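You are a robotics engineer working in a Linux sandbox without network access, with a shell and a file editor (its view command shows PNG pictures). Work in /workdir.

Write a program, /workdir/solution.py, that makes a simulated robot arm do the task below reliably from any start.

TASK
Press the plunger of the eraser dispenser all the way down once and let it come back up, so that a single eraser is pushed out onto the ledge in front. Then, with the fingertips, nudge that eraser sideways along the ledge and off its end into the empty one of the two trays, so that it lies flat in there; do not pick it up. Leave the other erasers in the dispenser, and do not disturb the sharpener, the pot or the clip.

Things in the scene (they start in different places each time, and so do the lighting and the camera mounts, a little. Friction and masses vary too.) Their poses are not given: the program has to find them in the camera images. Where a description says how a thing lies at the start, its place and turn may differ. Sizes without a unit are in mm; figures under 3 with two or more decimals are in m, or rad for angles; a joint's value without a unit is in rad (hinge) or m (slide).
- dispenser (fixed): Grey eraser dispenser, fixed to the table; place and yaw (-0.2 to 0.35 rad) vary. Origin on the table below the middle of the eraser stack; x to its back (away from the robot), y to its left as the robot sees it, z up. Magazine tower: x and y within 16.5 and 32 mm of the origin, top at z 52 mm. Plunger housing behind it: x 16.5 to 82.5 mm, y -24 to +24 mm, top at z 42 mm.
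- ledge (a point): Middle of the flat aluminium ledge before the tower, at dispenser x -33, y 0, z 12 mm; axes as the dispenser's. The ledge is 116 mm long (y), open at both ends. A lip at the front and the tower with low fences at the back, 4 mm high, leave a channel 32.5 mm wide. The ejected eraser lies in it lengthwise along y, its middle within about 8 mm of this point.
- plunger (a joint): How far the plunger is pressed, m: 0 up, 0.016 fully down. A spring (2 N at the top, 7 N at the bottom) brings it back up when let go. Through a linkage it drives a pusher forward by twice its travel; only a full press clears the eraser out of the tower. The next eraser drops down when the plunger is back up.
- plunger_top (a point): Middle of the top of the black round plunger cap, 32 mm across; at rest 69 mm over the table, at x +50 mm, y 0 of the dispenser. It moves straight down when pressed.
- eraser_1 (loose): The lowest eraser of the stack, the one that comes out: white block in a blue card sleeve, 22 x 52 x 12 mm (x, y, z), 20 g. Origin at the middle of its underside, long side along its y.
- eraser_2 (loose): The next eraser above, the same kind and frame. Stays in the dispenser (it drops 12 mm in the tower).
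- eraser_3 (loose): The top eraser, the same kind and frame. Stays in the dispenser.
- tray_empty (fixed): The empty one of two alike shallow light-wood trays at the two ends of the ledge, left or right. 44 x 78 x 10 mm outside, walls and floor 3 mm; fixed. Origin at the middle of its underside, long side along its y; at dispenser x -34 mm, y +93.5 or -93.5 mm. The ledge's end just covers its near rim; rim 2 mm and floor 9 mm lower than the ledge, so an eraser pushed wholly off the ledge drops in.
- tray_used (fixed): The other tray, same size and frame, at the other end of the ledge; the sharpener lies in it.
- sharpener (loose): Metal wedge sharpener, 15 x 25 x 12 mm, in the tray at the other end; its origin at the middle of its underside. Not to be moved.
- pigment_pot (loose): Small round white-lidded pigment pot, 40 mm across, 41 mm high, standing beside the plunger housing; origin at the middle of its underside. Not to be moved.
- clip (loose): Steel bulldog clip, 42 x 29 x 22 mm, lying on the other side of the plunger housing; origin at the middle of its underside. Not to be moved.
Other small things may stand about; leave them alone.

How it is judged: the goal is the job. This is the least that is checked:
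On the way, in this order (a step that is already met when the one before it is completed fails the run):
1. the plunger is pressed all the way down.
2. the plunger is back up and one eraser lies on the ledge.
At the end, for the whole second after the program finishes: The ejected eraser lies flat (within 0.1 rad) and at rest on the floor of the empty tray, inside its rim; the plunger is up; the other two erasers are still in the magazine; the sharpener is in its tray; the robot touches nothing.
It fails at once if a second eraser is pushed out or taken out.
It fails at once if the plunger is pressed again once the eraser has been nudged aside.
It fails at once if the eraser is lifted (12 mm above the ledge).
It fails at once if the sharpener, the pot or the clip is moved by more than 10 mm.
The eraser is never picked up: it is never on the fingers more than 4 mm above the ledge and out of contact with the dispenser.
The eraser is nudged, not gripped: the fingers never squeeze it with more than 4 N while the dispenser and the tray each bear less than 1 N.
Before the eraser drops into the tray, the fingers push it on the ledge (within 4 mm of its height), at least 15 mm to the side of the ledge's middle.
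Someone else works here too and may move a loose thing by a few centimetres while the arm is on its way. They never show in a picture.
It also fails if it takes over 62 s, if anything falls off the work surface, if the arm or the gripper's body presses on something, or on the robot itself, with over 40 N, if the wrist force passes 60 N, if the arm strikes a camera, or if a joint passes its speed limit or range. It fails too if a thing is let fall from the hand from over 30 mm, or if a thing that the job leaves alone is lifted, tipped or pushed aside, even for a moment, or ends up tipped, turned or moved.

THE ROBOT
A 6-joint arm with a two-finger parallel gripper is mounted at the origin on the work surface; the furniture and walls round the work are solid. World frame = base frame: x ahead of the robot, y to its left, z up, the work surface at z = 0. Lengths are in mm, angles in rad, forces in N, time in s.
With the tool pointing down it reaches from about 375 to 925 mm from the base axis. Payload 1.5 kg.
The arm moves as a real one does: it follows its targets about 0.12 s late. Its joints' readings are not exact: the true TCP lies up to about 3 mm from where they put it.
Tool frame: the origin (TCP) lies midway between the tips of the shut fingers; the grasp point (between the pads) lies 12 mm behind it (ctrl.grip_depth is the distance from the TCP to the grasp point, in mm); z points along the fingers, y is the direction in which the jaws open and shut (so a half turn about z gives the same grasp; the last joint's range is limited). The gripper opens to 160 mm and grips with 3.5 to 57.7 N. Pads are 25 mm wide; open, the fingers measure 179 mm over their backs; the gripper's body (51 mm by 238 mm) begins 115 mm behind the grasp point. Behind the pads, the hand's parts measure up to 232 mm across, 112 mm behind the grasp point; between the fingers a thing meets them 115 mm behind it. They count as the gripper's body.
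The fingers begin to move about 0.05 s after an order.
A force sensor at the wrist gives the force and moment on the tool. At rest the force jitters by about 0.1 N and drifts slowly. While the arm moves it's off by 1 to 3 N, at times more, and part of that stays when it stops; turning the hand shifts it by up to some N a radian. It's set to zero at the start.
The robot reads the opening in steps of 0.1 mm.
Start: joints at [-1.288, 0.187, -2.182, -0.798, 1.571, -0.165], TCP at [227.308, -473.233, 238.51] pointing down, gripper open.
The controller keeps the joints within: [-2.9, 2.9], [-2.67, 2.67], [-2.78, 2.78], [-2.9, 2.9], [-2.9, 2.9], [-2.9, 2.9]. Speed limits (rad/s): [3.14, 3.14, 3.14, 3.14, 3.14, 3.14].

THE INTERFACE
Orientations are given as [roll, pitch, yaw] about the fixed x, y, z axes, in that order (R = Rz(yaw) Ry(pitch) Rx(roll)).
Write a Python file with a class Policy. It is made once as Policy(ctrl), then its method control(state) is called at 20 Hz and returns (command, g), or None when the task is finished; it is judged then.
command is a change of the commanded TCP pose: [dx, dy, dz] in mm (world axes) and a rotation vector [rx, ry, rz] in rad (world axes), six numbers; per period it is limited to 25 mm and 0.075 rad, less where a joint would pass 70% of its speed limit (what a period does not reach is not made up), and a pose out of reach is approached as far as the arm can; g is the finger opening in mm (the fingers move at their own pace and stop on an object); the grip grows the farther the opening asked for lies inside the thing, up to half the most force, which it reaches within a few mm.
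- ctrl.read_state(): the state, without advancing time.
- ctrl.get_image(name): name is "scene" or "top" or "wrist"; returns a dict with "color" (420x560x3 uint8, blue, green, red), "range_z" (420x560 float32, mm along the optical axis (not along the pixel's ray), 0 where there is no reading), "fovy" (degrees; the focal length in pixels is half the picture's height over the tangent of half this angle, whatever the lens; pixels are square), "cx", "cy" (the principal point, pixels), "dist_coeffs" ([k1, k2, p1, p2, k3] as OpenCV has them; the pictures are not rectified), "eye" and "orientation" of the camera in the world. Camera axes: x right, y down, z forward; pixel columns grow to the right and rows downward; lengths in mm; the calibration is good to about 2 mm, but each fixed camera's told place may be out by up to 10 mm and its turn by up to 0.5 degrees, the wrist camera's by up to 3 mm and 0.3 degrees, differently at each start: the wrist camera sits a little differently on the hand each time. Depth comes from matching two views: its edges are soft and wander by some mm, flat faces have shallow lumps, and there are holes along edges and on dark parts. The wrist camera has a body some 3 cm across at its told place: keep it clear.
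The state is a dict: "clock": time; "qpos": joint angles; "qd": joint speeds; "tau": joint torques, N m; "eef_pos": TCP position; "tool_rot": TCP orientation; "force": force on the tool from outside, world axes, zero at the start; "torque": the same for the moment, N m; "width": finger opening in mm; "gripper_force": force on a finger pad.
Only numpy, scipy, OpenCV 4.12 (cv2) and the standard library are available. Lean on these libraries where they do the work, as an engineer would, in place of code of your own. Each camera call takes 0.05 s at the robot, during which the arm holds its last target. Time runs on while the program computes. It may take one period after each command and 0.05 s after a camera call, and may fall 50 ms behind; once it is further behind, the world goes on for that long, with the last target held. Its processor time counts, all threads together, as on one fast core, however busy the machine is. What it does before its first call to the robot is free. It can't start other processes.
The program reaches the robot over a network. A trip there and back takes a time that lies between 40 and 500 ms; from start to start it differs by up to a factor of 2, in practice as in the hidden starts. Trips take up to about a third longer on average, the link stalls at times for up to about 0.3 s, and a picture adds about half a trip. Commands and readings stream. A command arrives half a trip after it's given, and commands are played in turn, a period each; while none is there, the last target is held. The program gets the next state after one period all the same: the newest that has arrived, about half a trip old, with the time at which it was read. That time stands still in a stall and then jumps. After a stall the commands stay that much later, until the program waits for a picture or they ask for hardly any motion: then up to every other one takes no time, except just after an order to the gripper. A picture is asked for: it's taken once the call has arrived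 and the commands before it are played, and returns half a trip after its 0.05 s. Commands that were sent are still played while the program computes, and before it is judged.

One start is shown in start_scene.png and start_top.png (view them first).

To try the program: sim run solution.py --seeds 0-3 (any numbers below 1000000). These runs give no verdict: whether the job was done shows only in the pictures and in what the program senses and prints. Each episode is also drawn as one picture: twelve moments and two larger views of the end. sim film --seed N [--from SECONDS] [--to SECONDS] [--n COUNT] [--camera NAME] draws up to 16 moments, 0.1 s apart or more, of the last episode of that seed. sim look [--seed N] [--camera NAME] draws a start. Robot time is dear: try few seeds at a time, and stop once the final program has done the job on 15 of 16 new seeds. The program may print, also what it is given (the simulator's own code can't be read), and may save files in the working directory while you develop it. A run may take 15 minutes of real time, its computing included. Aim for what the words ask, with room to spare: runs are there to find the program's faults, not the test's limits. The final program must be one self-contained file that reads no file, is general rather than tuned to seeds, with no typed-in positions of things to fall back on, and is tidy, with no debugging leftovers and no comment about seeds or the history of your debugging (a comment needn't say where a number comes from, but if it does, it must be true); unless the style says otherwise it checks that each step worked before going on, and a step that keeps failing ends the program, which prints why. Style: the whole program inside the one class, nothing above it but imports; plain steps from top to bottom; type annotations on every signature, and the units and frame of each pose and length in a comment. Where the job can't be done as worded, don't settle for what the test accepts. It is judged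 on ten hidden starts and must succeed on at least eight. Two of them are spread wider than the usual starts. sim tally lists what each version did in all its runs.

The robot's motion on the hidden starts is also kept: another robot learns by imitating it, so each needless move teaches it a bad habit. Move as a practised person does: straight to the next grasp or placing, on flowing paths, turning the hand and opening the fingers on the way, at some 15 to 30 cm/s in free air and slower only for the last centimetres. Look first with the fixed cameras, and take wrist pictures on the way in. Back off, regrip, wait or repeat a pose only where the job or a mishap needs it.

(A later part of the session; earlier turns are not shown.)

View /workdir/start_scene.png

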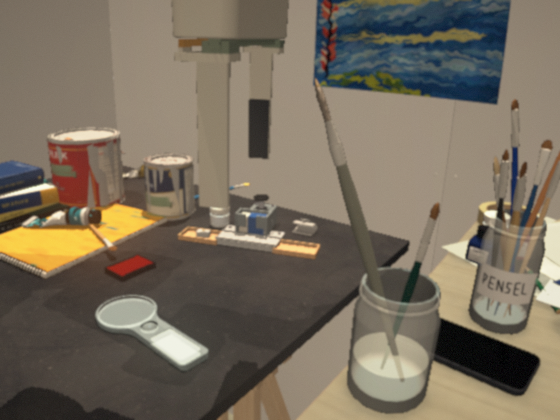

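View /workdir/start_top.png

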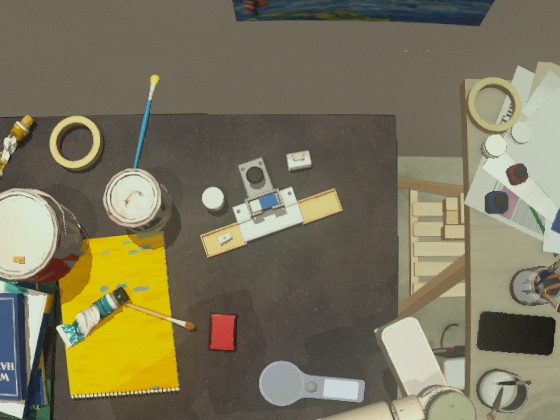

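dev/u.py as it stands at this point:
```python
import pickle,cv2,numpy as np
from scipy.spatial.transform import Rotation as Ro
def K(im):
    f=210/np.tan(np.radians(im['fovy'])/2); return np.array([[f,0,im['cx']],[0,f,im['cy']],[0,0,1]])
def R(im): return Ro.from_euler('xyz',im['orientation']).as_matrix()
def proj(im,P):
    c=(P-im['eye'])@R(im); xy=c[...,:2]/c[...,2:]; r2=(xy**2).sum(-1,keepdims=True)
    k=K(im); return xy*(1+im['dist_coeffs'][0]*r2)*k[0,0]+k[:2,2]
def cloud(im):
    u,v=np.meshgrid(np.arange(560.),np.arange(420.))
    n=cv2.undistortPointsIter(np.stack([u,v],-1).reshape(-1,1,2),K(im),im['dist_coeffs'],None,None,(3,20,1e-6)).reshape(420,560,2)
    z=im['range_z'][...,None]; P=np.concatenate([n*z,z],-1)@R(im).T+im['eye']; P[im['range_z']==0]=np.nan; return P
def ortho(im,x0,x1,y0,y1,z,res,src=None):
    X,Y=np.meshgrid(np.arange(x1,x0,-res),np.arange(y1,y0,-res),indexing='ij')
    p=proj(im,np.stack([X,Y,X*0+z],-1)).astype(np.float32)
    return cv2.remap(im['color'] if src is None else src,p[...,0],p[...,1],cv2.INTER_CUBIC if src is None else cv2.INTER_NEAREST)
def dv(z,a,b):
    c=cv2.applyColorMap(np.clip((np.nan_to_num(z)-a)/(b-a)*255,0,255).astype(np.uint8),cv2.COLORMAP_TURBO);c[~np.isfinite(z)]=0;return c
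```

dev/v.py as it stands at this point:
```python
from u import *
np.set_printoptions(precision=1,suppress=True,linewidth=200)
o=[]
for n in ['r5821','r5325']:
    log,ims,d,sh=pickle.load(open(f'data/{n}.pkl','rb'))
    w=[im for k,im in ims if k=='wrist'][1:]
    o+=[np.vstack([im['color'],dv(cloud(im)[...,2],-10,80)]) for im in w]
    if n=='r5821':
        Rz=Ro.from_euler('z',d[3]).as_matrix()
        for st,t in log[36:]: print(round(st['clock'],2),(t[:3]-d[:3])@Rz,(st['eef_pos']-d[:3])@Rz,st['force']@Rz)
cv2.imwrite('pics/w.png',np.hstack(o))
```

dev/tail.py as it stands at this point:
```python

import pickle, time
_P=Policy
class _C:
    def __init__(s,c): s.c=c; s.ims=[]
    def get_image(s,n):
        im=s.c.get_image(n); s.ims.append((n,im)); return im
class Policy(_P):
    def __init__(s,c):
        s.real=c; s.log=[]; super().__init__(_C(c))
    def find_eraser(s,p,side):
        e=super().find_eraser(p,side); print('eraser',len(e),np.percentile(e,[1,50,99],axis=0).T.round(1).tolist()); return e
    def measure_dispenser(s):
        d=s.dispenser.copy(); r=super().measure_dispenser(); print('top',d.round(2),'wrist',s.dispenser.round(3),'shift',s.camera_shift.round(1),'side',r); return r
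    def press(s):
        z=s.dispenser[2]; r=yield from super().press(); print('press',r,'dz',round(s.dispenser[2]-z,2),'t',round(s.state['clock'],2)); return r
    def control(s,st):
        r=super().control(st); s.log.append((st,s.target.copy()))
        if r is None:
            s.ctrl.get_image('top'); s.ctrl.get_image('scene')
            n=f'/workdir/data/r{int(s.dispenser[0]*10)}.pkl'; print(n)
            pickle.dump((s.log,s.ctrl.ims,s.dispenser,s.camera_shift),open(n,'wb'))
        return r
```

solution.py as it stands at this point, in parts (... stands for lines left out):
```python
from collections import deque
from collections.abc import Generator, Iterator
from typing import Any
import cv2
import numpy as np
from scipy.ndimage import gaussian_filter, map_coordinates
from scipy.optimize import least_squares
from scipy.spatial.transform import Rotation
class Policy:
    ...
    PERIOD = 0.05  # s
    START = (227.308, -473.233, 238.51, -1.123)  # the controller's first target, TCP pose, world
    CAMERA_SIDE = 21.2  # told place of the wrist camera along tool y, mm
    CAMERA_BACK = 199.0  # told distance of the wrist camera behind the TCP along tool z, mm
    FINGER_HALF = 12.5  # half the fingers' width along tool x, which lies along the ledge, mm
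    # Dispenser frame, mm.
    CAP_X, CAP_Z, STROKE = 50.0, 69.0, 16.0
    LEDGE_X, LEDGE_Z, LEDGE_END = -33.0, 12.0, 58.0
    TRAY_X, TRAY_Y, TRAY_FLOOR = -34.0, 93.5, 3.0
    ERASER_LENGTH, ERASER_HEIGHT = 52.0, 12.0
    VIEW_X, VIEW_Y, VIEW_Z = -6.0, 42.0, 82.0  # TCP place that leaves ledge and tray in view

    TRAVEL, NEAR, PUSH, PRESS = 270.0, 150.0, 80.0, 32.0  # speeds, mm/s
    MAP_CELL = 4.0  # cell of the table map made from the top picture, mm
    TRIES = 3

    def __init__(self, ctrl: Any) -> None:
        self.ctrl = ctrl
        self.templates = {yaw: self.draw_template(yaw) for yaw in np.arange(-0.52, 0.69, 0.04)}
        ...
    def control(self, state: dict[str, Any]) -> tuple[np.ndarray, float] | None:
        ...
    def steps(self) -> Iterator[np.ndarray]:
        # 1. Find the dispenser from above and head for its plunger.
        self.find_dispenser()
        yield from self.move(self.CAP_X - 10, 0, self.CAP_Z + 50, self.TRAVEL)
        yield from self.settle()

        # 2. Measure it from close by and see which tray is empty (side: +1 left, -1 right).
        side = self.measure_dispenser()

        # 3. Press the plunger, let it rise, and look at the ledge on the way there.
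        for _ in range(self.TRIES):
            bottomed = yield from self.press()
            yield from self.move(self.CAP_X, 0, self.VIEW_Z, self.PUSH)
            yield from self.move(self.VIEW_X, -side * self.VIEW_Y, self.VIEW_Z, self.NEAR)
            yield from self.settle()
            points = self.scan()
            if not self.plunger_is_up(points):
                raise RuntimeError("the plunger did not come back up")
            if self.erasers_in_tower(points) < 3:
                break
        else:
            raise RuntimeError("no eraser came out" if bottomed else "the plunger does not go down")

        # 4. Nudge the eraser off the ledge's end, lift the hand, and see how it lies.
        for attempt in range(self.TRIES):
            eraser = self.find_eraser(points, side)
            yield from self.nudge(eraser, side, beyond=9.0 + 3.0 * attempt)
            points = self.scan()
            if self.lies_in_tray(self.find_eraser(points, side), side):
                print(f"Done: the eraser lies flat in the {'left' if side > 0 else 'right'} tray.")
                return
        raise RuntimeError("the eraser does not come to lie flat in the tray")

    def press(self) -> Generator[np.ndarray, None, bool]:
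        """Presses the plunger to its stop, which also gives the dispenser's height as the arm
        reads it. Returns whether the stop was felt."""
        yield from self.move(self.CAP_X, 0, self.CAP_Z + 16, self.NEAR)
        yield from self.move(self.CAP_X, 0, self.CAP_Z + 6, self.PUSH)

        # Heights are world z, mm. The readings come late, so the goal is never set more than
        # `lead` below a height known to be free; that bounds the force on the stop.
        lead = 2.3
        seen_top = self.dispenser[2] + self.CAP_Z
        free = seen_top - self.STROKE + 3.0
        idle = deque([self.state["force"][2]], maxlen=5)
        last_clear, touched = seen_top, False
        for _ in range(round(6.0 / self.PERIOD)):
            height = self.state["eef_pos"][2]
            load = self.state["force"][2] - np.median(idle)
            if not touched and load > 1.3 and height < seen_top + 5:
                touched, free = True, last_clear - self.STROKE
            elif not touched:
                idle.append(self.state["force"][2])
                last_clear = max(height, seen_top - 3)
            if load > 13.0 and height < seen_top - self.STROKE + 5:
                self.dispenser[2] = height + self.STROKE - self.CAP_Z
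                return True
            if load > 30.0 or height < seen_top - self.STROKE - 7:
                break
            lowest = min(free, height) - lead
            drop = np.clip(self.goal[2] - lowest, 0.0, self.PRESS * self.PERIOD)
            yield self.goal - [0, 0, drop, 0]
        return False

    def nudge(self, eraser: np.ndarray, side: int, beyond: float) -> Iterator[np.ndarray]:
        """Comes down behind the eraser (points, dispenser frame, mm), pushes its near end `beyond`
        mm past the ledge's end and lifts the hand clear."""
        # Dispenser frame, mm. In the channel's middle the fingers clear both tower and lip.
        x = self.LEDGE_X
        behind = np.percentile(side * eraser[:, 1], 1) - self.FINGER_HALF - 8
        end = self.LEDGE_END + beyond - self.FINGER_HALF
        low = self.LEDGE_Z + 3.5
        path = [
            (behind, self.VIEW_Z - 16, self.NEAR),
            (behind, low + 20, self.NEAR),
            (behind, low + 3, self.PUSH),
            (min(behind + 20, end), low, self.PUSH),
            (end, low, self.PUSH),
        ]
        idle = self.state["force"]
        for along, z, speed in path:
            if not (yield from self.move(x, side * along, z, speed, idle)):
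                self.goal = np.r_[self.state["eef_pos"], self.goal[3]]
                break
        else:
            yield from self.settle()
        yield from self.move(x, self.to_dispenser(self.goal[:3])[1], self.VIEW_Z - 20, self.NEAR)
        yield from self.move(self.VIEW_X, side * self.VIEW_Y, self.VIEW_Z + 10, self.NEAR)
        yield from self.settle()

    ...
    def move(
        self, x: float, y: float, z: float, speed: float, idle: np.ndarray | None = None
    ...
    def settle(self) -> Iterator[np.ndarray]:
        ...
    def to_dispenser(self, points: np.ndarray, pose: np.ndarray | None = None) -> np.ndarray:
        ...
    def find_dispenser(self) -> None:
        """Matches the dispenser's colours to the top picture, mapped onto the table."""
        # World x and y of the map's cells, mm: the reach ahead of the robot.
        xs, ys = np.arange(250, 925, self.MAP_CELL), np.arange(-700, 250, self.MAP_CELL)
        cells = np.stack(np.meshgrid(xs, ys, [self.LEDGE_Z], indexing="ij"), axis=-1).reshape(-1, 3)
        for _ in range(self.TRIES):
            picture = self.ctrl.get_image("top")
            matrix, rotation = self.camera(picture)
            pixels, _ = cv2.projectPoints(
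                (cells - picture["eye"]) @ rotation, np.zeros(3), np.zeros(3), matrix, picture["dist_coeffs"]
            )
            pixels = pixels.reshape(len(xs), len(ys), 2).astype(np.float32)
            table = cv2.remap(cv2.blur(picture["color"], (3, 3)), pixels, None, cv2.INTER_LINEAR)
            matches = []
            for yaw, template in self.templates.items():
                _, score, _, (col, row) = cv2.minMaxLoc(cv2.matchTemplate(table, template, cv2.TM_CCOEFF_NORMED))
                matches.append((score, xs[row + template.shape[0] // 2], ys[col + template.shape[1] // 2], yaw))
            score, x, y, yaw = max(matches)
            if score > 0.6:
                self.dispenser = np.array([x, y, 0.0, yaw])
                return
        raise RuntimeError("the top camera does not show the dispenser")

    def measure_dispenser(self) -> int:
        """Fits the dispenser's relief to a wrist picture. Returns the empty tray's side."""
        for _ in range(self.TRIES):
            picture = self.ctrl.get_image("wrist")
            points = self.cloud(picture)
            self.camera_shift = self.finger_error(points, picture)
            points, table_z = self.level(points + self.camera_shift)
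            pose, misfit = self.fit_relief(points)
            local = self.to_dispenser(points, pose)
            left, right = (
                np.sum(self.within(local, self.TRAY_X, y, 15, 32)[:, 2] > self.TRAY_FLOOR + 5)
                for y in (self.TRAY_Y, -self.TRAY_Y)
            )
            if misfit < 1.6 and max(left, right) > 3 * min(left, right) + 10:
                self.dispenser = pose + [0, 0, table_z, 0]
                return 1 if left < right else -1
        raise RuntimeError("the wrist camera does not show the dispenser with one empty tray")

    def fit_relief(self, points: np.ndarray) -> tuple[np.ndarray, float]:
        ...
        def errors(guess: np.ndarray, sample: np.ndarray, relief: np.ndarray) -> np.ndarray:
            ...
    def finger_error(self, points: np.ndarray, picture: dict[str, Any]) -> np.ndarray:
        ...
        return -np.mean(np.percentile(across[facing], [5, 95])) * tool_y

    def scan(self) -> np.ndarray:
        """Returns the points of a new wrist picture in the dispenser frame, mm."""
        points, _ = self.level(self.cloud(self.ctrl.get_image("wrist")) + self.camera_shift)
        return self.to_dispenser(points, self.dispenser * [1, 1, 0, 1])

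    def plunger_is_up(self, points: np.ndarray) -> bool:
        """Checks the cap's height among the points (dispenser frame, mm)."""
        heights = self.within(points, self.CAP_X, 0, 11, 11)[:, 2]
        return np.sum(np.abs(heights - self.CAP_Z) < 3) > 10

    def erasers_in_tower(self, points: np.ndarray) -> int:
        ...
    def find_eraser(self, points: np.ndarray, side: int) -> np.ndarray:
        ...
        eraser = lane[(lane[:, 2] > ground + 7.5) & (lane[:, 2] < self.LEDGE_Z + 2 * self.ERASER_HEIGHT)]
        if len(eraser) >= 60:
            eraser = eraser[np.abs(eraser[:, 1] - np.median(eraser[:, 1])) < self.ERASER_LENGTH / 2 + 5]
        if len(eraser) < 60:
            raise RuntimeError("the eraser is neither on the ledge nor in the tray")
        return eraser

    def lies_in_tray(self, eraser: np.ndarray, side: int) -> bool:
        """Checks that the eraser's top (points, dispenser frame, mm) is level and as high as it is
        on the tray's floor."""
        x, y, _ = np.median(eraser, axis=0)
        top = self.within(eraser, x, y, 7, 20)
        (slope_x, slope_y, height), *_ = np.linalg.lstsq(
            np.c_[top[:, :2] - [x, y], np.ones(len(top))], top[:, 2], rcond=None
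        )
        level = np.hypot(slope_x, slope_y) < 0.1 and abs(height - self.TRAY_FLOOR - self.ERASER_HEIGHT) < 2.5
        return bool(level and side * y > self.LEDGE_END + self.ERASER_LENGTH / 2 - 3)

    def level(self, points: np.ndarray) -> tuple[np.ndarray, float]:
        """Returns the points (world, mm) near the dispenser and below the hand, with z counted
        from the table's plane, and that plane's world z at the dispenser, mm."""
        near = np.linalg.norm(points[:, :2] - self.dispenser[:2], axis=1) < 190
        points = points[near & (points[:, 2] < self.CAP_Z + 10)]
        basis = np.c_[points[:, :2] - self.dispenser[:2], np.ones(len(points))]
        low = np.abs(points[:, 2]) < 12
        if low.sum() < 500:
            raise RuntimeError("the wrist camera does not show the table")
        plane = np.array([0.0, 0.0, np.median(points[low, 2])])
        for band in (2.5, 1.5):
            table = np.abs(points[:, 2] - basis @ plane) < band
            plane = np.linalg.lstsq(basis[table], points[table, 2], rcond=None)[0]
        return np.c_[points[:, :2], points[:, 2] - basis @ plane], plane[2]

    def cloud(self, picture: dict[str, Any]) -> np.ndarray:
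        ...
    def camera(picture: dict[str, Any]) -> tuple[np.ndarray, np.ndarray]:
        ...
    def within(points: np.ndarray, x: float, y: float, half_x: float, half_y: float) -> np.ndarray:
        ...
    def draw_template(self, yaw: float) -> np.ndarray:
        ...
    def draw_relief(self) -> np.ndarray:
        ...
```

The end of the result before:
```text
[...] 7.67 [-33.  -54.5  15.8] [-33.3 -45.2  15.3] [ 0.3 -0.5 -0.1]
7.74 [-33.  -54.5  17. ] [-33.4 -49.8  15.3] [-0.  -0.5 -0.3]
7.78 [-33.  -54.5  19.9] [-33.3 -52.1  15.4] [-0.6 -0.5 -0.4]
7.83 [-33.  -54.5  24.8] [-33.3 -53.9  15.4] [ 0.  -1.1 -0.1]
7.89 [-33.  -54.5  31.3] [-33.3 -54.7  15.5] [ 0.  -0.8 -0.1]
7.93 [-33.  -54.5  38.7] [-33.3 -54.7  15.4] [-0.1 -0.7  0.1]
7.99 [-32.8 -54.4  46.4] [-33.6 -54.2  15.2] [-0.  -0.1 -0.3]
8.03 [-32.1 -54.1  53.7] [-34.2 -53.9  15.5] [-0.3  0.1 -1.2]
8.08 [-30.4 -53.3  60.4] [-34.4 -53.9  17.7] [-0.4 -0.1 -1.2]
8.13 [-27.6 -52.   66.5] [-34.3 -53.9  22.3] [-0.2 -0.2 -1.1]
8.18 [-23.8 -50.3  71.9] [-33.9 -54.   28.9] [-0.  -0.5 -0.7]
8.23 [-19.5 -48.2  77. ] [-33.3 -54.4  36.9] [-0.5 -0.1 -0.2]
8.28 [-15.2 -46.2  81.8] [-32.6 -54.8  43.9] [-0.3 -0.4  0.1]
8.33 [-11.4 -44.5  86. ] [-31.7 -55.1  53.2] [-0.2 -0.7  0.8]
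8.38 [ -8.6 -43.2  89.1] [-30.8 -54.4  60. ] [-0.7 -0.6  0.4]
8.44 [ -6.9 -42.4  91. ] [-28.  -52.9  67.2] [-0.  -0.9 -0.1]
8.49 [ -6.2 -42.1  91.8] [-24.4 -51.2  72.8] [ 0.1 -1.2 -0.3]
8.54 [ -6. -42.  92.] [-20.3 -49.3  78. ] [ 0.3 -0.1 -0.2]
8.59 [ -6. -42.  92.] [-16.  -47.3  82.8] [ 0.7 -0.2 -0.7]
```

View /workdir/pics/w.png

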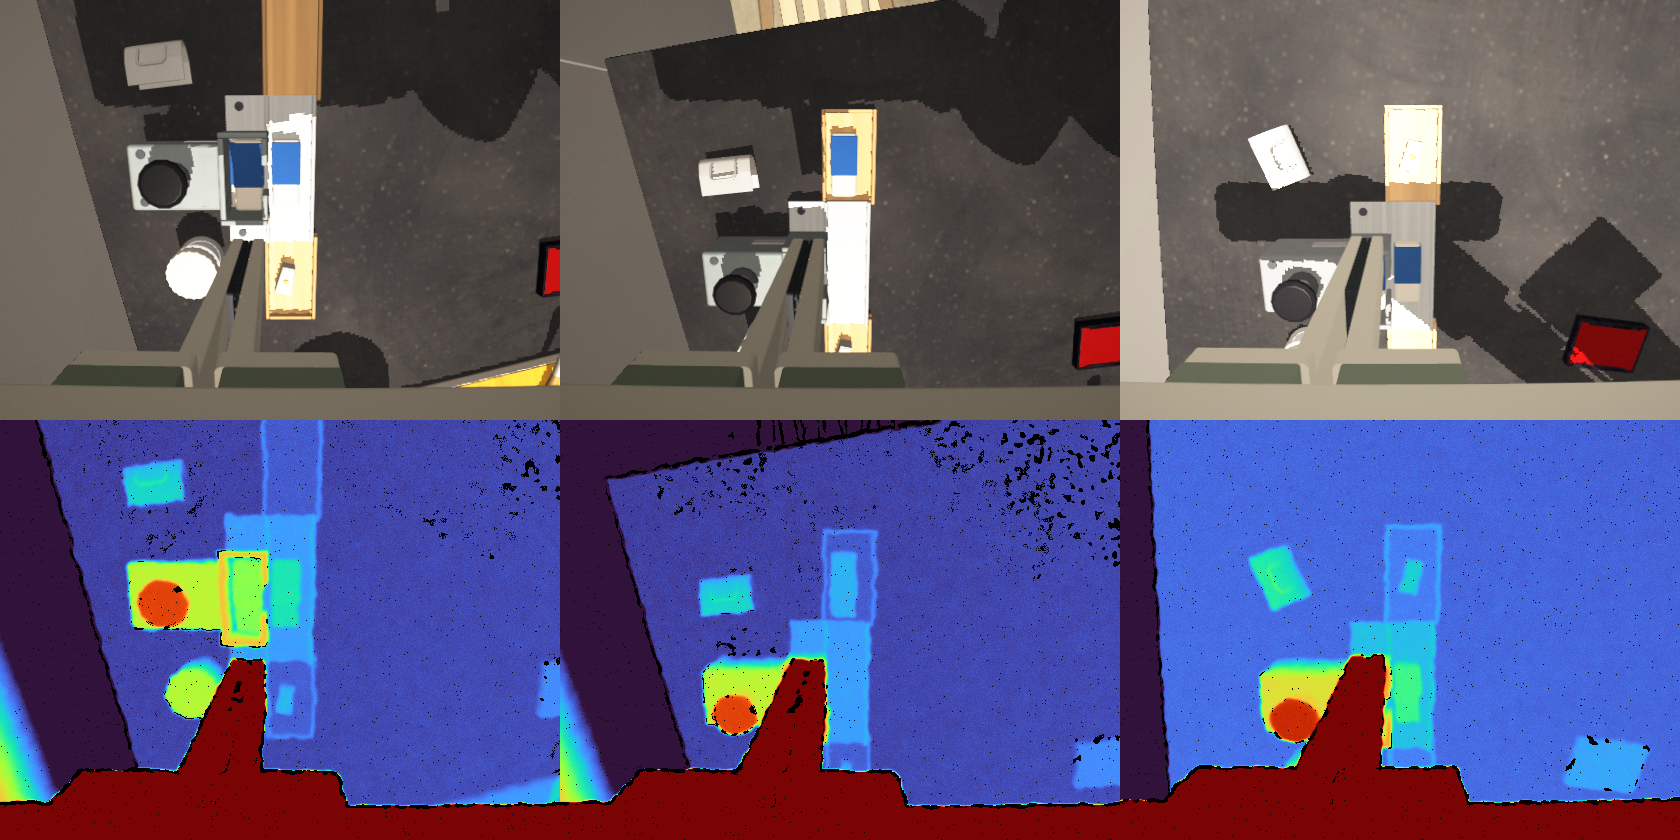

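```bash
cd /workdir; python3 - <<'E'
s=open('solution.py').read()
a=s.index("        # 3. Press the plunger"); b=s.index("    def press(")
s=s[:a]+'''        # 3. Press the plunger, let it rise, and look at the ledge on the way there.
        for _ in range(self.TRIES):
            bottomed = yield from self.press()
            yield from self.move(self.CAP_X, 0, self.VIEW_Z, self.PUSH)
            yield from self.move(self.VIEW_X, -side * self.VIEW_Y, self.VIEW_Z, self.NEAR)
            yield from self.settle()
            points = self.scan()
            if self.plunger_is_down(points):
                raise RuntimeError("the plunger did not come back up")
            eraser = self.find_eraser(points, side)
            if len(eraser) and np.percentile(eraser[:, 0], 1) < self.LEDGE_X - 2:
                break
            if bottomed:
                raise RuntimeError("a full press put no eraser on the ledge")
        else:
            raise RuntimeError("the plunger does not go all the way down")

        # 4. Nudge the eraser off the ledge's end, lift the hand, and see how it lies.
        for attempt in range(self.TRIES):
            yield from self.nudge(eraser, side, beyond=9.0 + 3.0 * attempt)
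            eraser = self.find_eraser(self.scan(), side)
            if not len(eraser):
                raise RuntimeError("the eraser is neither on the ledge nor in the tray")
            if self.lies_in_tray(eraser, side):
                print(f"Done: the eraser lies flat in the {'left' if side > 0 else 'right'} tray.")
                return
        raise RuntimeError("the eraser does not come to lie flat in the tray")

'''+s[b:]
a=s.index("    def plunger_is_up"); b=s.index("    def lies_in_tray")
s=s[:a]+'''    def plunger_is_down(self, points: np.ndarray) -> bool:
        """Tells whether the points (dispenser frame, mm) show the cap below its resting height."""
        heights = self.within(points, self.CAP_X, 0, 10, 10)[:, 2]
        heights = heights[heights > self.CAP_Z - self.STROKE - 3]
        return bool(len(heights) > 30 and np.percentile(heights, 80) < self.CAP_Z - 4)

    def find_eraser(self, points: np.ndarray, side: int) -> np.ndarray:
        """Picks out the points (dispenser frame, mm) that stand proud of the ledge or of the
        floor of the empty tray; none if they are too few for an eraser."""
        lane = self.within(points, self.LEDGE_X - 1, side * 25, 14, 101)
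        ground = np.where(side * lane[:, 1] > self.LEDGE_END + 3, self.TRAY_FLOOR, self.LEDGE_Z)
        eraser = lane[(lane[:, 2] > ground + 7.5) & (lane[:, 2] < self.LEDGE_Z + 2 * self.ERASER_HEIGHT)]
        if len(eraser) < 60:
            return eraser[:0]
        return eraser[np.abs(eraser[:, 1] - np.median(eraser[:, 1])) < self.ERASER_LENGTH / 2 + 5]

'''+s[b:]
s=s.replace("lead = 2.3","lead = 3.0").replace("load > 13.0","load > 12.5")
open('solution.py','w').write(s)
E
sed -i "s/print('eraser',len(e),np.percentile(e,\[1,50,99\],axis=0).T.round(1).tolist())/print('eraser',len(e),len(e) and np.percentile(e,[1,50,99],axis=0).T.round(1).tolist())/; s/d.round(2),/d.round(2).tolist(),/; s/s.dispenser.round(3),/s.dispenser.round(2).tolist(),/" dev/tail.py
cat > dev/v.py <<'E'
from u import *
for n in ['r5821','r5325']:
    log,ims,d,sh=pickle.load(open(f'data/{n}.pkl','rb'))
    P=cloud(ims[1][1]).reshape(-1,3);k=P[(P[:,0]>750)]
    print(np.percentile(k,[5,50,95],axis=0).round(0))
E
python3 dev/v.py; cat solution.py dev/tail.py > dev/run.py; sim run dev/run.py --seeds 3-6
```

```text
[[ 807. -499. -195.]
 [ 809. -315.  -27.]
 [ 811. -147.   88.]]
[[ 805. -375. -153.]
 [ 808. -201.  -58.]
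 [ 810.    1.    9.]]
seed 3: ran (10.22 s, 0.07 s of it while the program computed)
  peaks (forces smoothed over 0.04 s; joint_speed as a share of its limit): {'wrist_N': 24.74, 'joint_speed': 0.23}
  printed:
    top [534.0, -224.0, 0.0, 0.12] wrist [532.6, -214.46, 1.12, 0.13] shift [ 1.5  0.2 -0. ] side 1
    press True dz -2.11 t 3.91
    eraser 360 [[-40.1, -30.3, -20.5], [-25.9, -3.2, 24.2], [20.1, 23.8, 25.5]]
    eraser 317 [[-40.1, -29.5, -20.7], [62.6, 85.6, 113.7], [10.8, 14.6, 16.6]]
    Done: the eraser lies flat in the left tray.
    /workdir/data/r5325.pkl
seed 4: ran (10.72 s, 0.05 s of it while the program computed)
  peaks (forces smoothed over 0.04 s; joint_speed as a share of its limit): {'wrist_N': 33.57, 'joint_speed': 0.29}
  printed:
    top [490.0, -220.0, 0.0, -0.16] wrist [497.63, -221.02, -3.15, -0.15] shift [ 1.5 -0.2 -0. ] side -1
    press True dz 2.21 t 3.8
    eraser 406 [[-39.5, -30.0, -20.9], [-26.0, -2.4, 23.1], [20.0, 23.8, 25.5]]
    eraser 334 [[-38.1, -29.6, -20.1], [-113.2, -91.0, -65.5], [11.3, 14.7, 16.6]]
    Done: the eraser lies flat in the right tray.
    /workdir/data/r4976.pkl
seed 5: ran (10.47 s, 0.05 s of it while the program computed)
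  peaks (forces smoothed over 0.04 s; joint_speed as a share of its limit): {'wrist_N': 23.63, 'joint_speed': 0.25}
  printed:
    top [598.0, -256.0, 0.0, -0.04] wrist [600.16, -255.12, -0.68, -0.04] shift [ 1.8 -0.1 -0. ] side 1
    press True dz -0.49 t 4.07
    eraser 341 [[-38.5, -28.5, -20.2], [-25.8, -2.5, 24.3], [20.6, 23.6, 25.0]]
    eraser 309 [[-39.6, -28.9, -20.0], [61.3, 83.7, 109.8], [10.9, 14.5, 16.4]]
    Done: the eraser lies flat in the left tray.
    /workdir/data/r6001.pkl
seed 6: ran (10.37 s, 0.08 s of it while the program computed)
  peaks (forces smoothed over 0.04 s; joint_speed as a share of its limit): {'wrist_N': 30.72, 'joint_speed': 0.26}
  printed:
    top [498.0, -332.0, 0.0, -0.0] wrist [496.05, -326.83, 0.72, 0.01] shift [ 2.  0. -0.] side 1
    press True dz -1.77 t 3.9
    eraser 362 [[-40.0, -30.0, -20.1], [-26.4, -3.0, 24.9], [19.8, 23.7, 25.5]]
    eraser 302 [[-39.6, -29.0, -20.4], [62.4, 85.1, 114.0], [11.0, 14.7, 16.5]]
    Done: the eraser lies flat in the left tray.
    /workdir/data/r4960.pkl
seed 3 drawn, picture: /workdir/pics/film_12_3.png
seed 4 drawn, picture: /workdir/pics/film_12_4.png
seed 5 drawn, picture: /workdir/pics/film_12_5.png
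seed 6 drawn, picture: /workdir/pics/film_12_6.png
4 run
```

```bash
cd /workdir; cat > dev/v.py <<'E'
from u import *
import glob
np.set_printoptions(precision=1,suppress=True,linewidth=200)
o=[];o2=[]
for n in sorted(glob.glob('data/r*.pkl')):
    log,ims,d,sh=pickle.load(open(n,'rb'))
    im=ims[1][1]; k=K(im); g=im['color'].astype(float).mean(2)
    # pad line from colour: darkest run in rows near the tips, on the plane tool x = 12.5
    Rc=Ro.from_euler('xyz',[-0.25398,0.001,1.5712]).as_matrix(); e=np.array([80.24,21.2,-198.9]); ys=[]
    for v in range(248,275,3):
        row=g[v,225:268]; rz=im['range_z'][v,225:268]; fin=np.nonzero((rz>0)&(rz<235))[0]; a,b=fin[0]+4,fin[-1]-4
        seg=row[a:b]; th=(seg.min()+np.percentile(seg,80))/2; u=225+a+np.nonzero(seg<th)[0].mean()
        r=Rc@np.linalg.solve(k,[u,v,1]); ys.append((e+r*(12.5-e[0])/r[0])[1])
    Rz=Ro.from_euler('z',d[3]).as_matrix()
    F=np.array([st['force']@Rz for st,t in log]);Pz=np.array([(st['eef_pos']-d[:3])@Rz for st,t in log]);m=Pz[:,2]<50
    print(n,'depth',(sh@Rz)[0].round(2),'colour',np.median(ys).round(2),'low force',F[m].min(0),F[m].max(0),'x range',Pz[m,0].min().round(1),Pz[m,0].max().round(1),'zmin',Pz[:,2].min().round(1))
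    w=[i for kk,i in ims if kk=='wrist']
    o.append(np.vstack([ortho(i,d[0]-90,d[0]+130,d[1]-160,d[1]+160,15,1) for i in [ims[0][1],w[0],w[1],w[-1],ims[-2][1]]]))
cv2.imwrite('pics/w.png',np.hstack(o))
E
python3 dev/v.py; sim film --seed 5 --from 6.6 --to 8.2 --n 16 --camera scene
```

View /workdir/pics/w.png

```text
data/r4960.pkl depth 1.98 colour 1.53 low force [-0.8 -1.1 -1.3] [0.4 0.3 0.7] x range -34.5 -32.5 zmin 15.3
data/r4976.pkl depth 1.5 colour 0.51 low force [-0.7 -0.1 -1.7] [0.7 1.8 0.7] x range -34.2 -32.0 zmin 15.3
data/r5325.pkl depth 1.56 colour 0.59 low force [-0.6 -1.2 -1.7] [0.5 0.7 0.6] x range -34.4 -32.4 zmin 15.2
data/r5821.pkl depth 1.31 colour 1.86 low force [-0.9 -1.1 -1.3] [0.9 0.8 1.3] x range -34.7 -32.0 zmin 15.2
data/r6001.pkl depth 1.76 colour 0.72 low force [-0.3 -1.  -1.7] [1.  0.6 0.5] x range -34.5 -32.2 zmin 15.4
picture: /workdir/pics/part_0_5.png
```

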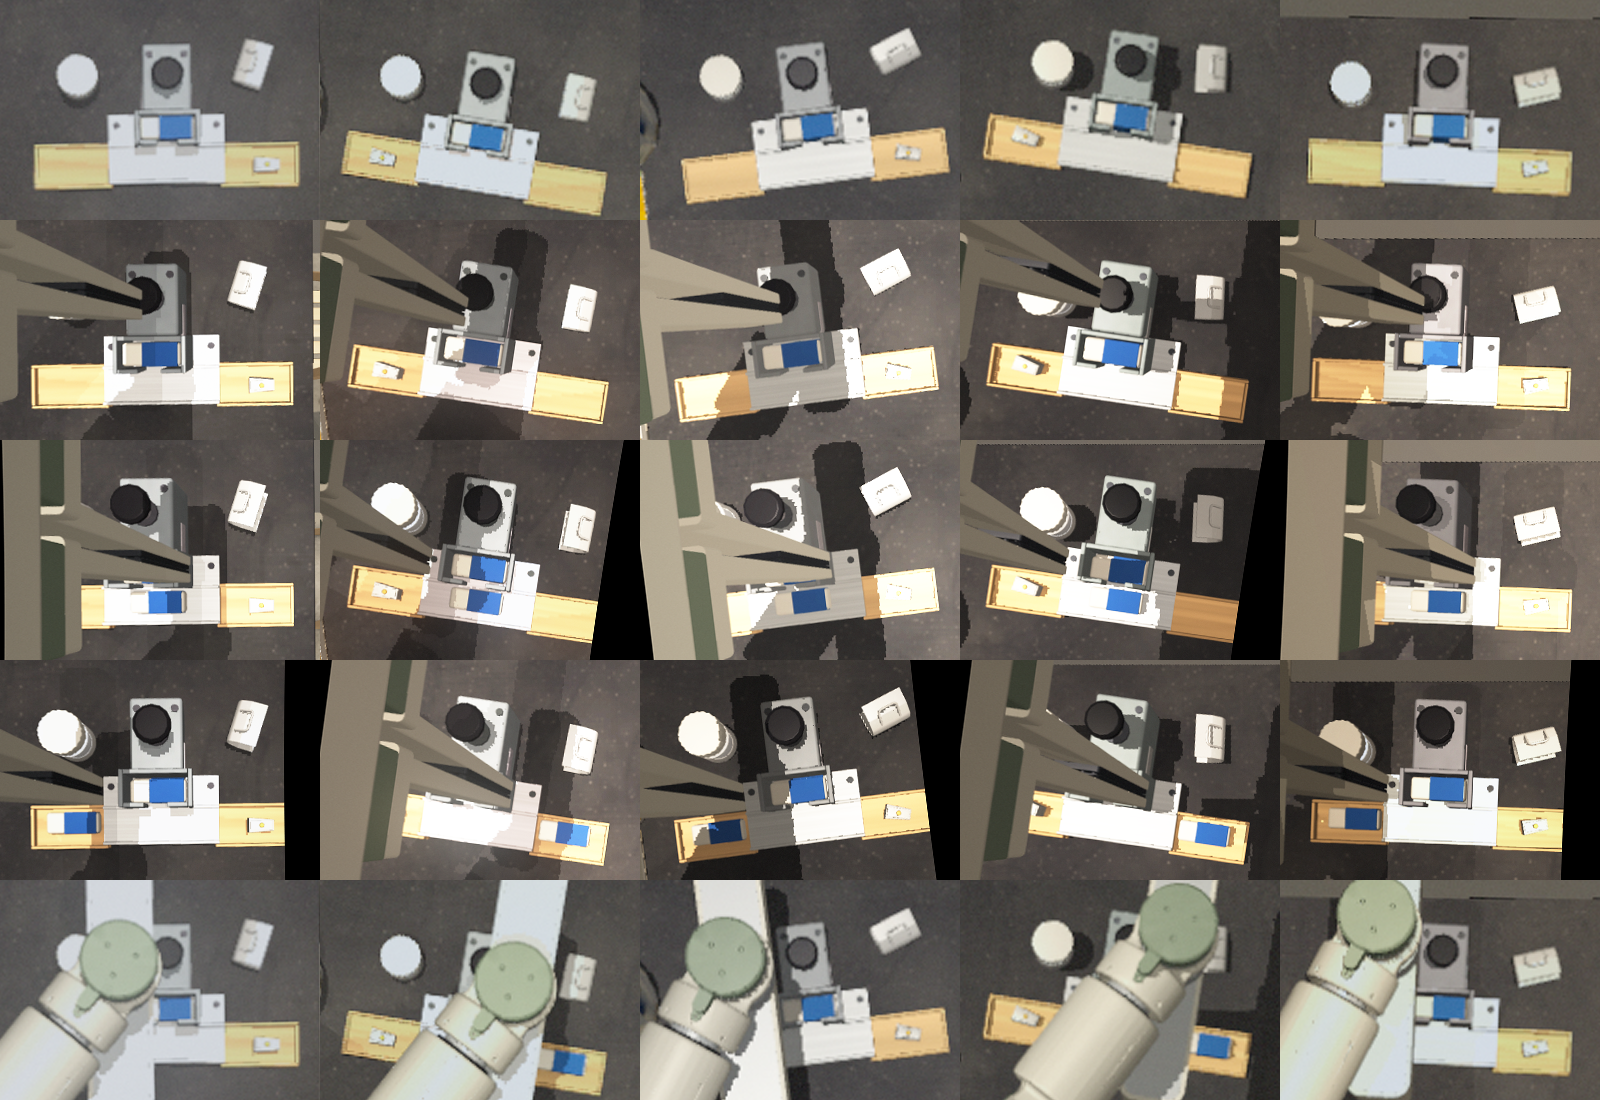

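View /workdir/pics/part_0_5.png

```bash
cd /workdir; cat > dev/v2.py <<'E'
from u import *
np.set_printoptions(precision=1,suppress=True,linewidth=200)
log,ims,d,sh=pickle.load(open('data/r4976.pkl','rb'))
Rz=Ro.from_euler('z',d[3]).as_matrix()
for st,t in log:
    if 2.6<st['clock']<4.5: print(round(st['clock'],2),(t[:3]-d[:3])@Rz,(st['eef_pos']-d[:3])@Rz,st['force']@Rz)
E
python3 dev/v2.py; sim film --seed 4 --from 6.6 --to 8.1 --n 16 --camera wrist
```

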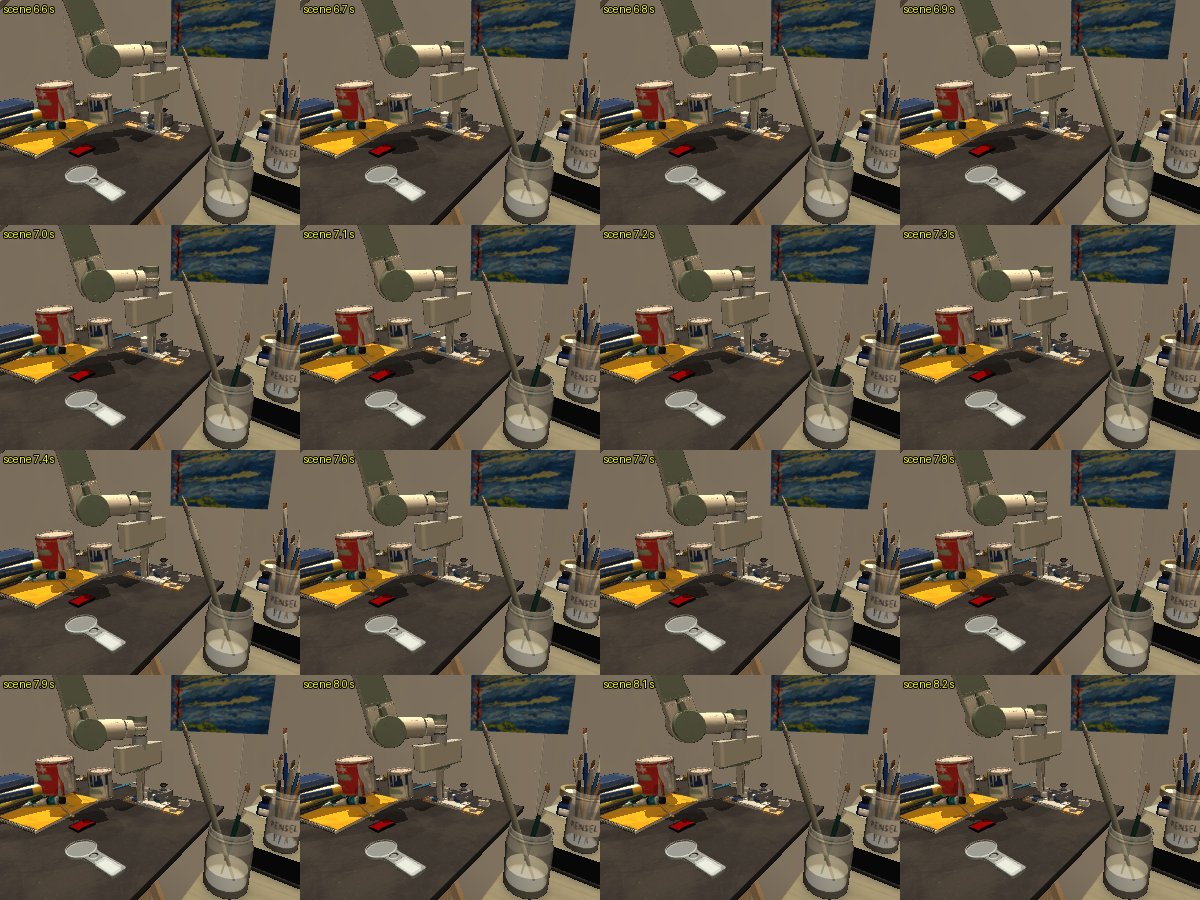

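```text
2.65 [45.8 -0.2 90.7] [ 32.1  -0.6 119.7] [-0.6  0.8  0.2]
2.69 [48.  -0.1 84.3] [ 33.   -0.9 119.8] [-0.7  0.8  0.9]
2.75 [49.3 -0.  78.9] [ 35.1  -1.7 118.2] [-0.5  0.5  1.6]
2.8 [49.9 -0.  74.8] [ 37.2  -2.  114.5] [-0.7  0.1  1.5]
2.85 [50.   0.  71.9] [ 39.7  -1.8 108.5] [-0.1  0.8  0.8]
2.9 [50.   0.  69.7] [ 42.2  -1.5 101.2] [0.  0.9 0.8]
2.95 [50.  0. 68.] [44.6 -1.2 93.5] [ 0.1  1.3 -0. ]
3.0 [50.   0.  66.4] [46.6 -0.9 86.2] [ 0.3  1.  -0.9]
3.04 [50.   0.  64.8] [47.7 -0.7 80.9] [ 0.4  0.4 -1.4]
3.1 [50.   0.  63.2] [48.4 -0.5 74.9] [ 0.   0.5 -1. ]
3.15 [50.   0.  61.6] [48.7 -0.3 71.4] [-0.   0.8 -0.6]
3.2 [50.  0. 60.] [49.  -0.3 69.2] [ 0.3  0.6 -0.6]
3.24 [50.   0.  58.4] [49.4 -0.4 68.3] [-1.6  1.2  1.5]
3.3 [50.   0.  56.8] [50.  -0.5 67.3] [-2.3  1.3  3.7]
3.35 [50.   0.  55.2] [50.2 -0.6 66.3] [-3.   1.9  4.7]
3.4 [50.   0.  53.6] [50.4 -0.6 65.1] [-3.1  1.5  5. ]
3.45 [50.   0.  52.3] [50.4 -0.6 63.5] [-3.1  1.2  5.5]
3.5 [50.   0.  51.3] [50.4 -0.6 61.9] [-3.8  1.5  5.7]
3.55 [50.   0.  50.6] [50.4 -0.6 60.2] [-4.   1.3  6.2]
3.6 [50.   0.  50.3] [50.4 -0.6 58.6] [-3.1  1.5  5.7]
3.65 [50.   0.  50.3] [50.4 -0.6 57. ] [-3.8  1.6  5.8]
3.7 [50.   0.  50.2] [50.4 -0.6 55.5] [-3.9  1.2  6.6]
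3.75 [50.   0.  50.2] [50.4 -0.6 54. ] [-3.9  1.4  7. ]
3.8 [50.   0.  50.4] [50.6 -0.7 53. ] [-9.5  3.2 18.1]
3.85 [50.  0. 51.] [50.7 -0.7 52.9] [-13.5   5.1  22.3]
3.89 [50.   0.  52.5] [50.8 -0.7 52.8] [-17.1   6.5  28.6]
3.95 [50.  0. 55.] [50.8 -0.7 52.8] [-18.1   6.8  28.9]
3.97 [50.   0.  58.3] [50.8 -0.7 52.8] [-17.9   6.7  28.6]
3.97 [50.   0.  62.2] [50.8 -0.7 52.8] [-17.9   6.7  28.6]
3.97 [50.   0.  66.1] [50.8 -0.7 52.8] [-17.9   6.7  28.6]
3.97 [50.   0.  70.1] [50.8 -0.7 52.8] [-17.9   6.7  28.6]
4.2 [49.8  0.2 73.9] [50.8 -0.7 52.9] [-16.5   6.1  25.1]
4.25 [48.8  0.9 77.2] [50.8 -0.7 52.9] [-16.3   6.   24.8]
4.3 [46.4  2.7 79.7] [50.8 -0.7 52.9] [-16.4   5.9  24.7]
4.35 [42.5  5.6 81.2] [50.7 -0.7 52.9] [-14.3   5.   21.9]
4.39 [37.3  9.5 81.9] [50.5 -0.6 53.1] [-7.4  2.4 10.5]
4.44 [31.3 14.  82. ] [50.4 -0.6 54. ] [-1.1  0.1  3.5]
picture: /workdir/pics/part_1_4.png
```

View /workdir/pics/part_1_4.png

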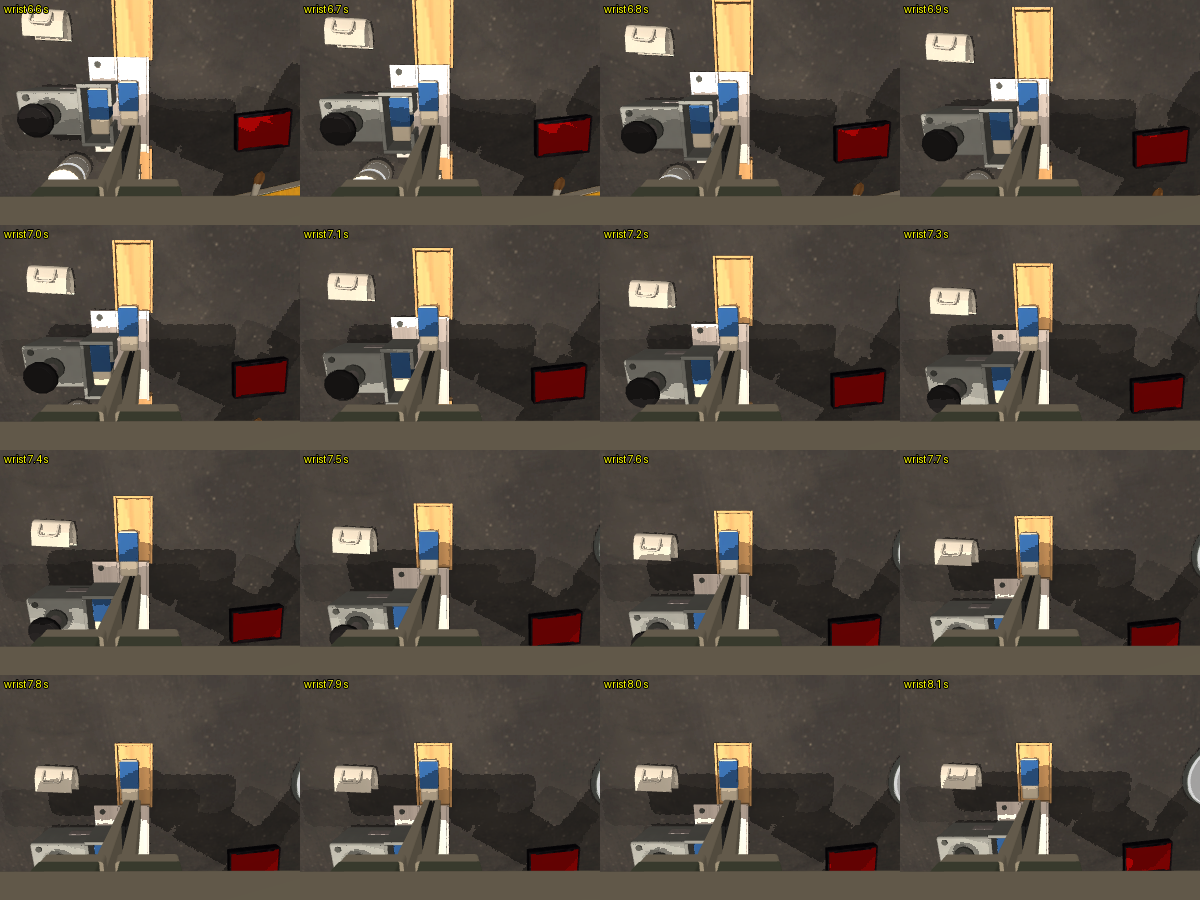

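```bash
cd /workdir; python3 - <<'E'
s=open('solution.py').read()
a=s.index("        # Heights are world z, mm."); b=s.index("    def nudge(")
s=s[:a]+'''        # Heights are world z as the arm reads it, mm, good to within `doubt`. The readings come
        # late, so the goal is never set more than `lead` below a height known to be free; that
        # bounds the force on the stop. Feeling the cap tells how far down the way is free.
        lead, doubt = 2.6, 4.5
        top = self.dispenser[2] + self.CAP_Z
        bottom = top - self.STROKE
        free, last_clear, touched = bottom + doubt, top, False
        idle = deque([self.state["force"][2]], maxlen=5)
        for _ in range(round(6.0 / self.PERIOD)):
            height = self.state["eef_pos"][2]
            load = self.state["force"][2] - np.median(idle)
            if not touched and load > 1.3 and height < top + doubt:
                touched, free = True, last_clear - self.STROKE
            elif not touched:
                idle.append(self.state["force"][2])
                last_clear = max(height, top - 2)
            if load > 12.5 and height < bottom + doubt:
                self.dispenser[2] += height - bottom
                return True
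            if load > 25.0 or height < bottom - doubt:
                break
            lowest = min(free, height) - lead
            drop = np.clip(self.goal[2] - lowest, 0.0, self.PRESS * self.PERIOD)
            yield self.goal - [0, 0, drop, 0]
        return False

'''+s[b:]
s=s.replace("270.0, 150.0, 80.0, 32.0","270.0, 150.0, 80.0, 30.0")
s=s.replace("points, table_z = self.level(points + self.camera_shift)","points = self.level(points + self.camera_shift)")
s=s.replace("self.dispenser = pose + [0, 0, table_z, 0]","self.dispenser = pose")
s=s.replace("points, _ = self.level(","points = self.level(")
s=s.replace("def level(self, points: np.ndarray) -> tuple[np.ndarray, float]:","def level(self, points: np.ndarray) -> np.ndarray:")
s=s.replace("""from the table's plane, and that plane's world z at the dispenser, mm.""","from the table's plane as they show it.")
s=s.replace("points[:, 2] - basis @ plane], plane[2]","points[:, 2] - basis @ plane]")
open('solution.py','w').write(s)
E
cat > dev/off2.py <<'E'
import sys,glob; sys.path.insert(0,'.')
from u import *
import re
src=open('solution.py').read()
src=src.replace("            if score > 0.6:","            t2=table.copy(); r0,c0=int((x-250)/4),int((y+700)/4); t2[r0-25:r0+25,c0-38:c0+38]=65; print('score %.2f next %.2f'%(score,max(cv2.matchTemplate(t2,t,cv2.TM_CCOEFF_NORMED).max() for t in self.templates.values())),end=' ')\n            if score > 0.6:")
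src=src.replace("            if misfit <","            print('misfit %.2f'%misfit,left,right,end=' | ')\n            if misfit <")
exec(src)
class C:
    def get_image(s,n): return s.im
c=C();p=Policy(c)
for n in sorted(glob.glob('data/r*.pkl')):
    log,ims,d,sh=pickle.load(open(n,'rb'))
    c.im=ims[0][1];p.find_dispenser();d0=p.dispenser.copy();c.im=ims[1][1];p.measure_dispenser();d1=p.dispenser.copy()
    err=[]
    for e in ([20,20,0,.08],[-20,20,0,-.08],[-20,-20,0,.08],[20,-20,0,-.08]):
        p.dispenser=d1+e
        pose,m=p.fit_relief(p.level(p.cloud(c.im)+p.camera_shift));err.append((round(float(np.abs(pose-d1).max()),1),round(m,1)))
    print(err,'z',d[2].round(2))
E
python3 dev/off2.py
```

```text
score 0.83 next 0.53 misfit 0.96 1 118 | [(0.0, 1.0), (0.0, 1.0), (0.0, 1.0), (0.0, 1.0)] z -1.05
score 0.83 next 0.51 misfit 0.95 96 0 | [(0.0, 0.9), (0.0, 0.9), (0.0, 0.9), (0.0, 0.9)] z -0.95
score 0.84 next 0.53 misfit 0.96 0 127 | [(0.0, 1.0), (0.0, 1.0), (0.0, 1.0), (0.0, 1.0)] z -0.99
score 0.79 next 0.52 misfit 0.98 91 0 | [(0.0, 1.0), (0.0, 1.0), (0.0, 1.0), (0.0, 1.0)] z -1.12
score 0.81 next 0.53 misfit 0.98 7 122 | [(0.0, 1.0), (0.0, 1.0), (0.0, 1.0), (0.0, 1.0)] z -1.17
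```

```bash
cd /workdir; sed -i 's/self.TRAY_X, y, 15, 32)/self.TRAY_X, y, 15, 29)/; s/misfit < 1.6 and max(left, right) > 3 \* min/misfit < 1.7 and max(left, right) > 2 * min/' solution.py; python3 dev/off2.py; awk 'length>120' solution.py; sim run solution.py --seeds 100-107
```

```text
score 0.83 next 0.53 misfit 0.96 1 118 | [(0.0, 1.0), (0.0, 1.0), (0.0, 1.0), (0.0, 1.0)] z -1.05
score 0.83 next 0.51 misfit 0.95 96 0 | [(0.0, 0.9), (0.0, 0.9), (0.0, 0.9), (0.0, 0.9)] z -0.95
score 0.84 next 0.53 misfit 0.96 0 127 | [(0.0, 1.0), (0.0, 1.0), (0.0, 1.0), (0.0, 1.0)] z -0.99
score 0.79 next 0.52 misfit 0.98 91 0 | [(0.0, 1.0), (0.0, 1.0), (0.0, 1.0), (0.0, 1.0)] z -1.12
score 0.81 next 0.53 misfit 0.98 5 122 | [(0.0, 1.0), (0.0, 1.0), (0.0, 1.0), (0.0, 1.0)] z -1.17
seed 100: ran (10.09 s, 0.07 s of it while the program computed)
  peaks (forces smoothed over 0.04 s; joint_speed as a share of its limit): {'wrist_N': 17.14, 'joint_speed': 0.27}
  printed:
    Done: the eraser lies flat in the right tray.
seed 101: ran (9.97 s, 0.05 s of it while the program computed)
  peaks (forces smoothed over 0.04 s; joint_speed as a share of its limit): {'wrist_N': 20.84, 'joint_speed': 0.22}
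  printed:
    Done: the eraser lies flat in the right tray.
seed 102: ran (9.52 s, 0.08 s of it while the program computed)
  peaks (forces smoothed over 0.04 s; joint_speed as a share of its limit): {'wrist_N': 23.54, 'joint_speed': 0.3}
  printed:
    Done: the eraser lies flat in the right tray.
seed 103: ran (10.94 s, 0.07 s of it while the program computed)
  peaks (forces smoothed over 0.04 s; joint_speed as a share of its limit): {'wrist_N': 23.23, 'joint_speed': 0.19}
  printed:
    Done: the eraser lies flat in the right tray.
seed 104: ran (9.93 s, 0.07 s of it while the program computed)
  peaks (forces smoothed over 0.04 s; joint_speed as a share of its limit): {'wrist_N': 20.12, 'joint_speed': 0.3}
  printed:
    Done: the eraser lies flat in the left tray.
seed 105: ran (9.76 s, 0.07 s of it while the program computed)
  peaks (forces smoothed over 0.04 s; joint_speed as a share of its limit): {'wrist_N': 23.09, 'joint_speed': 0.23}
  printed:
    Done: the eraser lies flat in the left tray.
seed 106: ran (10.37 s, 0.06 s of it while the program computed)
  peaks (forces smoothed over 0.04 s; joint_speed as a share of its limit): {'wrist_N': 25.03, 'joint_speed': 0.25}
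  printed:
    Done: the eraser lies flat in the left tray.
seed 107: ran (9.86 s, 0.05 s of it while the program computed)
  peaks (forces smoothed over 0.04 s; joint_speed as a share of its limit): {'wrist_N': 25.27, 'joint_speed': 0.22}
  printed:
    Done: the eraser lies flat in the right tray.
seed 100 drawn, picture: /workdir/pics/film_20_100.png
seed 101 drawn, picture: /workdir/pics/film_20_101.png
seed 102 drawn, picture: /workdir/pics/film_20_102.png
seed 103 drawn, picture: /workdir/pics/film_20_103.png
seed 104 drawn, picture: /workdir/pics/film_20_104.png
seed 105 drawn, picture: /workdir/pics/film_20_105.png
seed 106 drawn, picture: /workdir/pics/film_20_106.png
seed 107 drawn, picture: /workdir/pics/film_20_107.png
8 run
```

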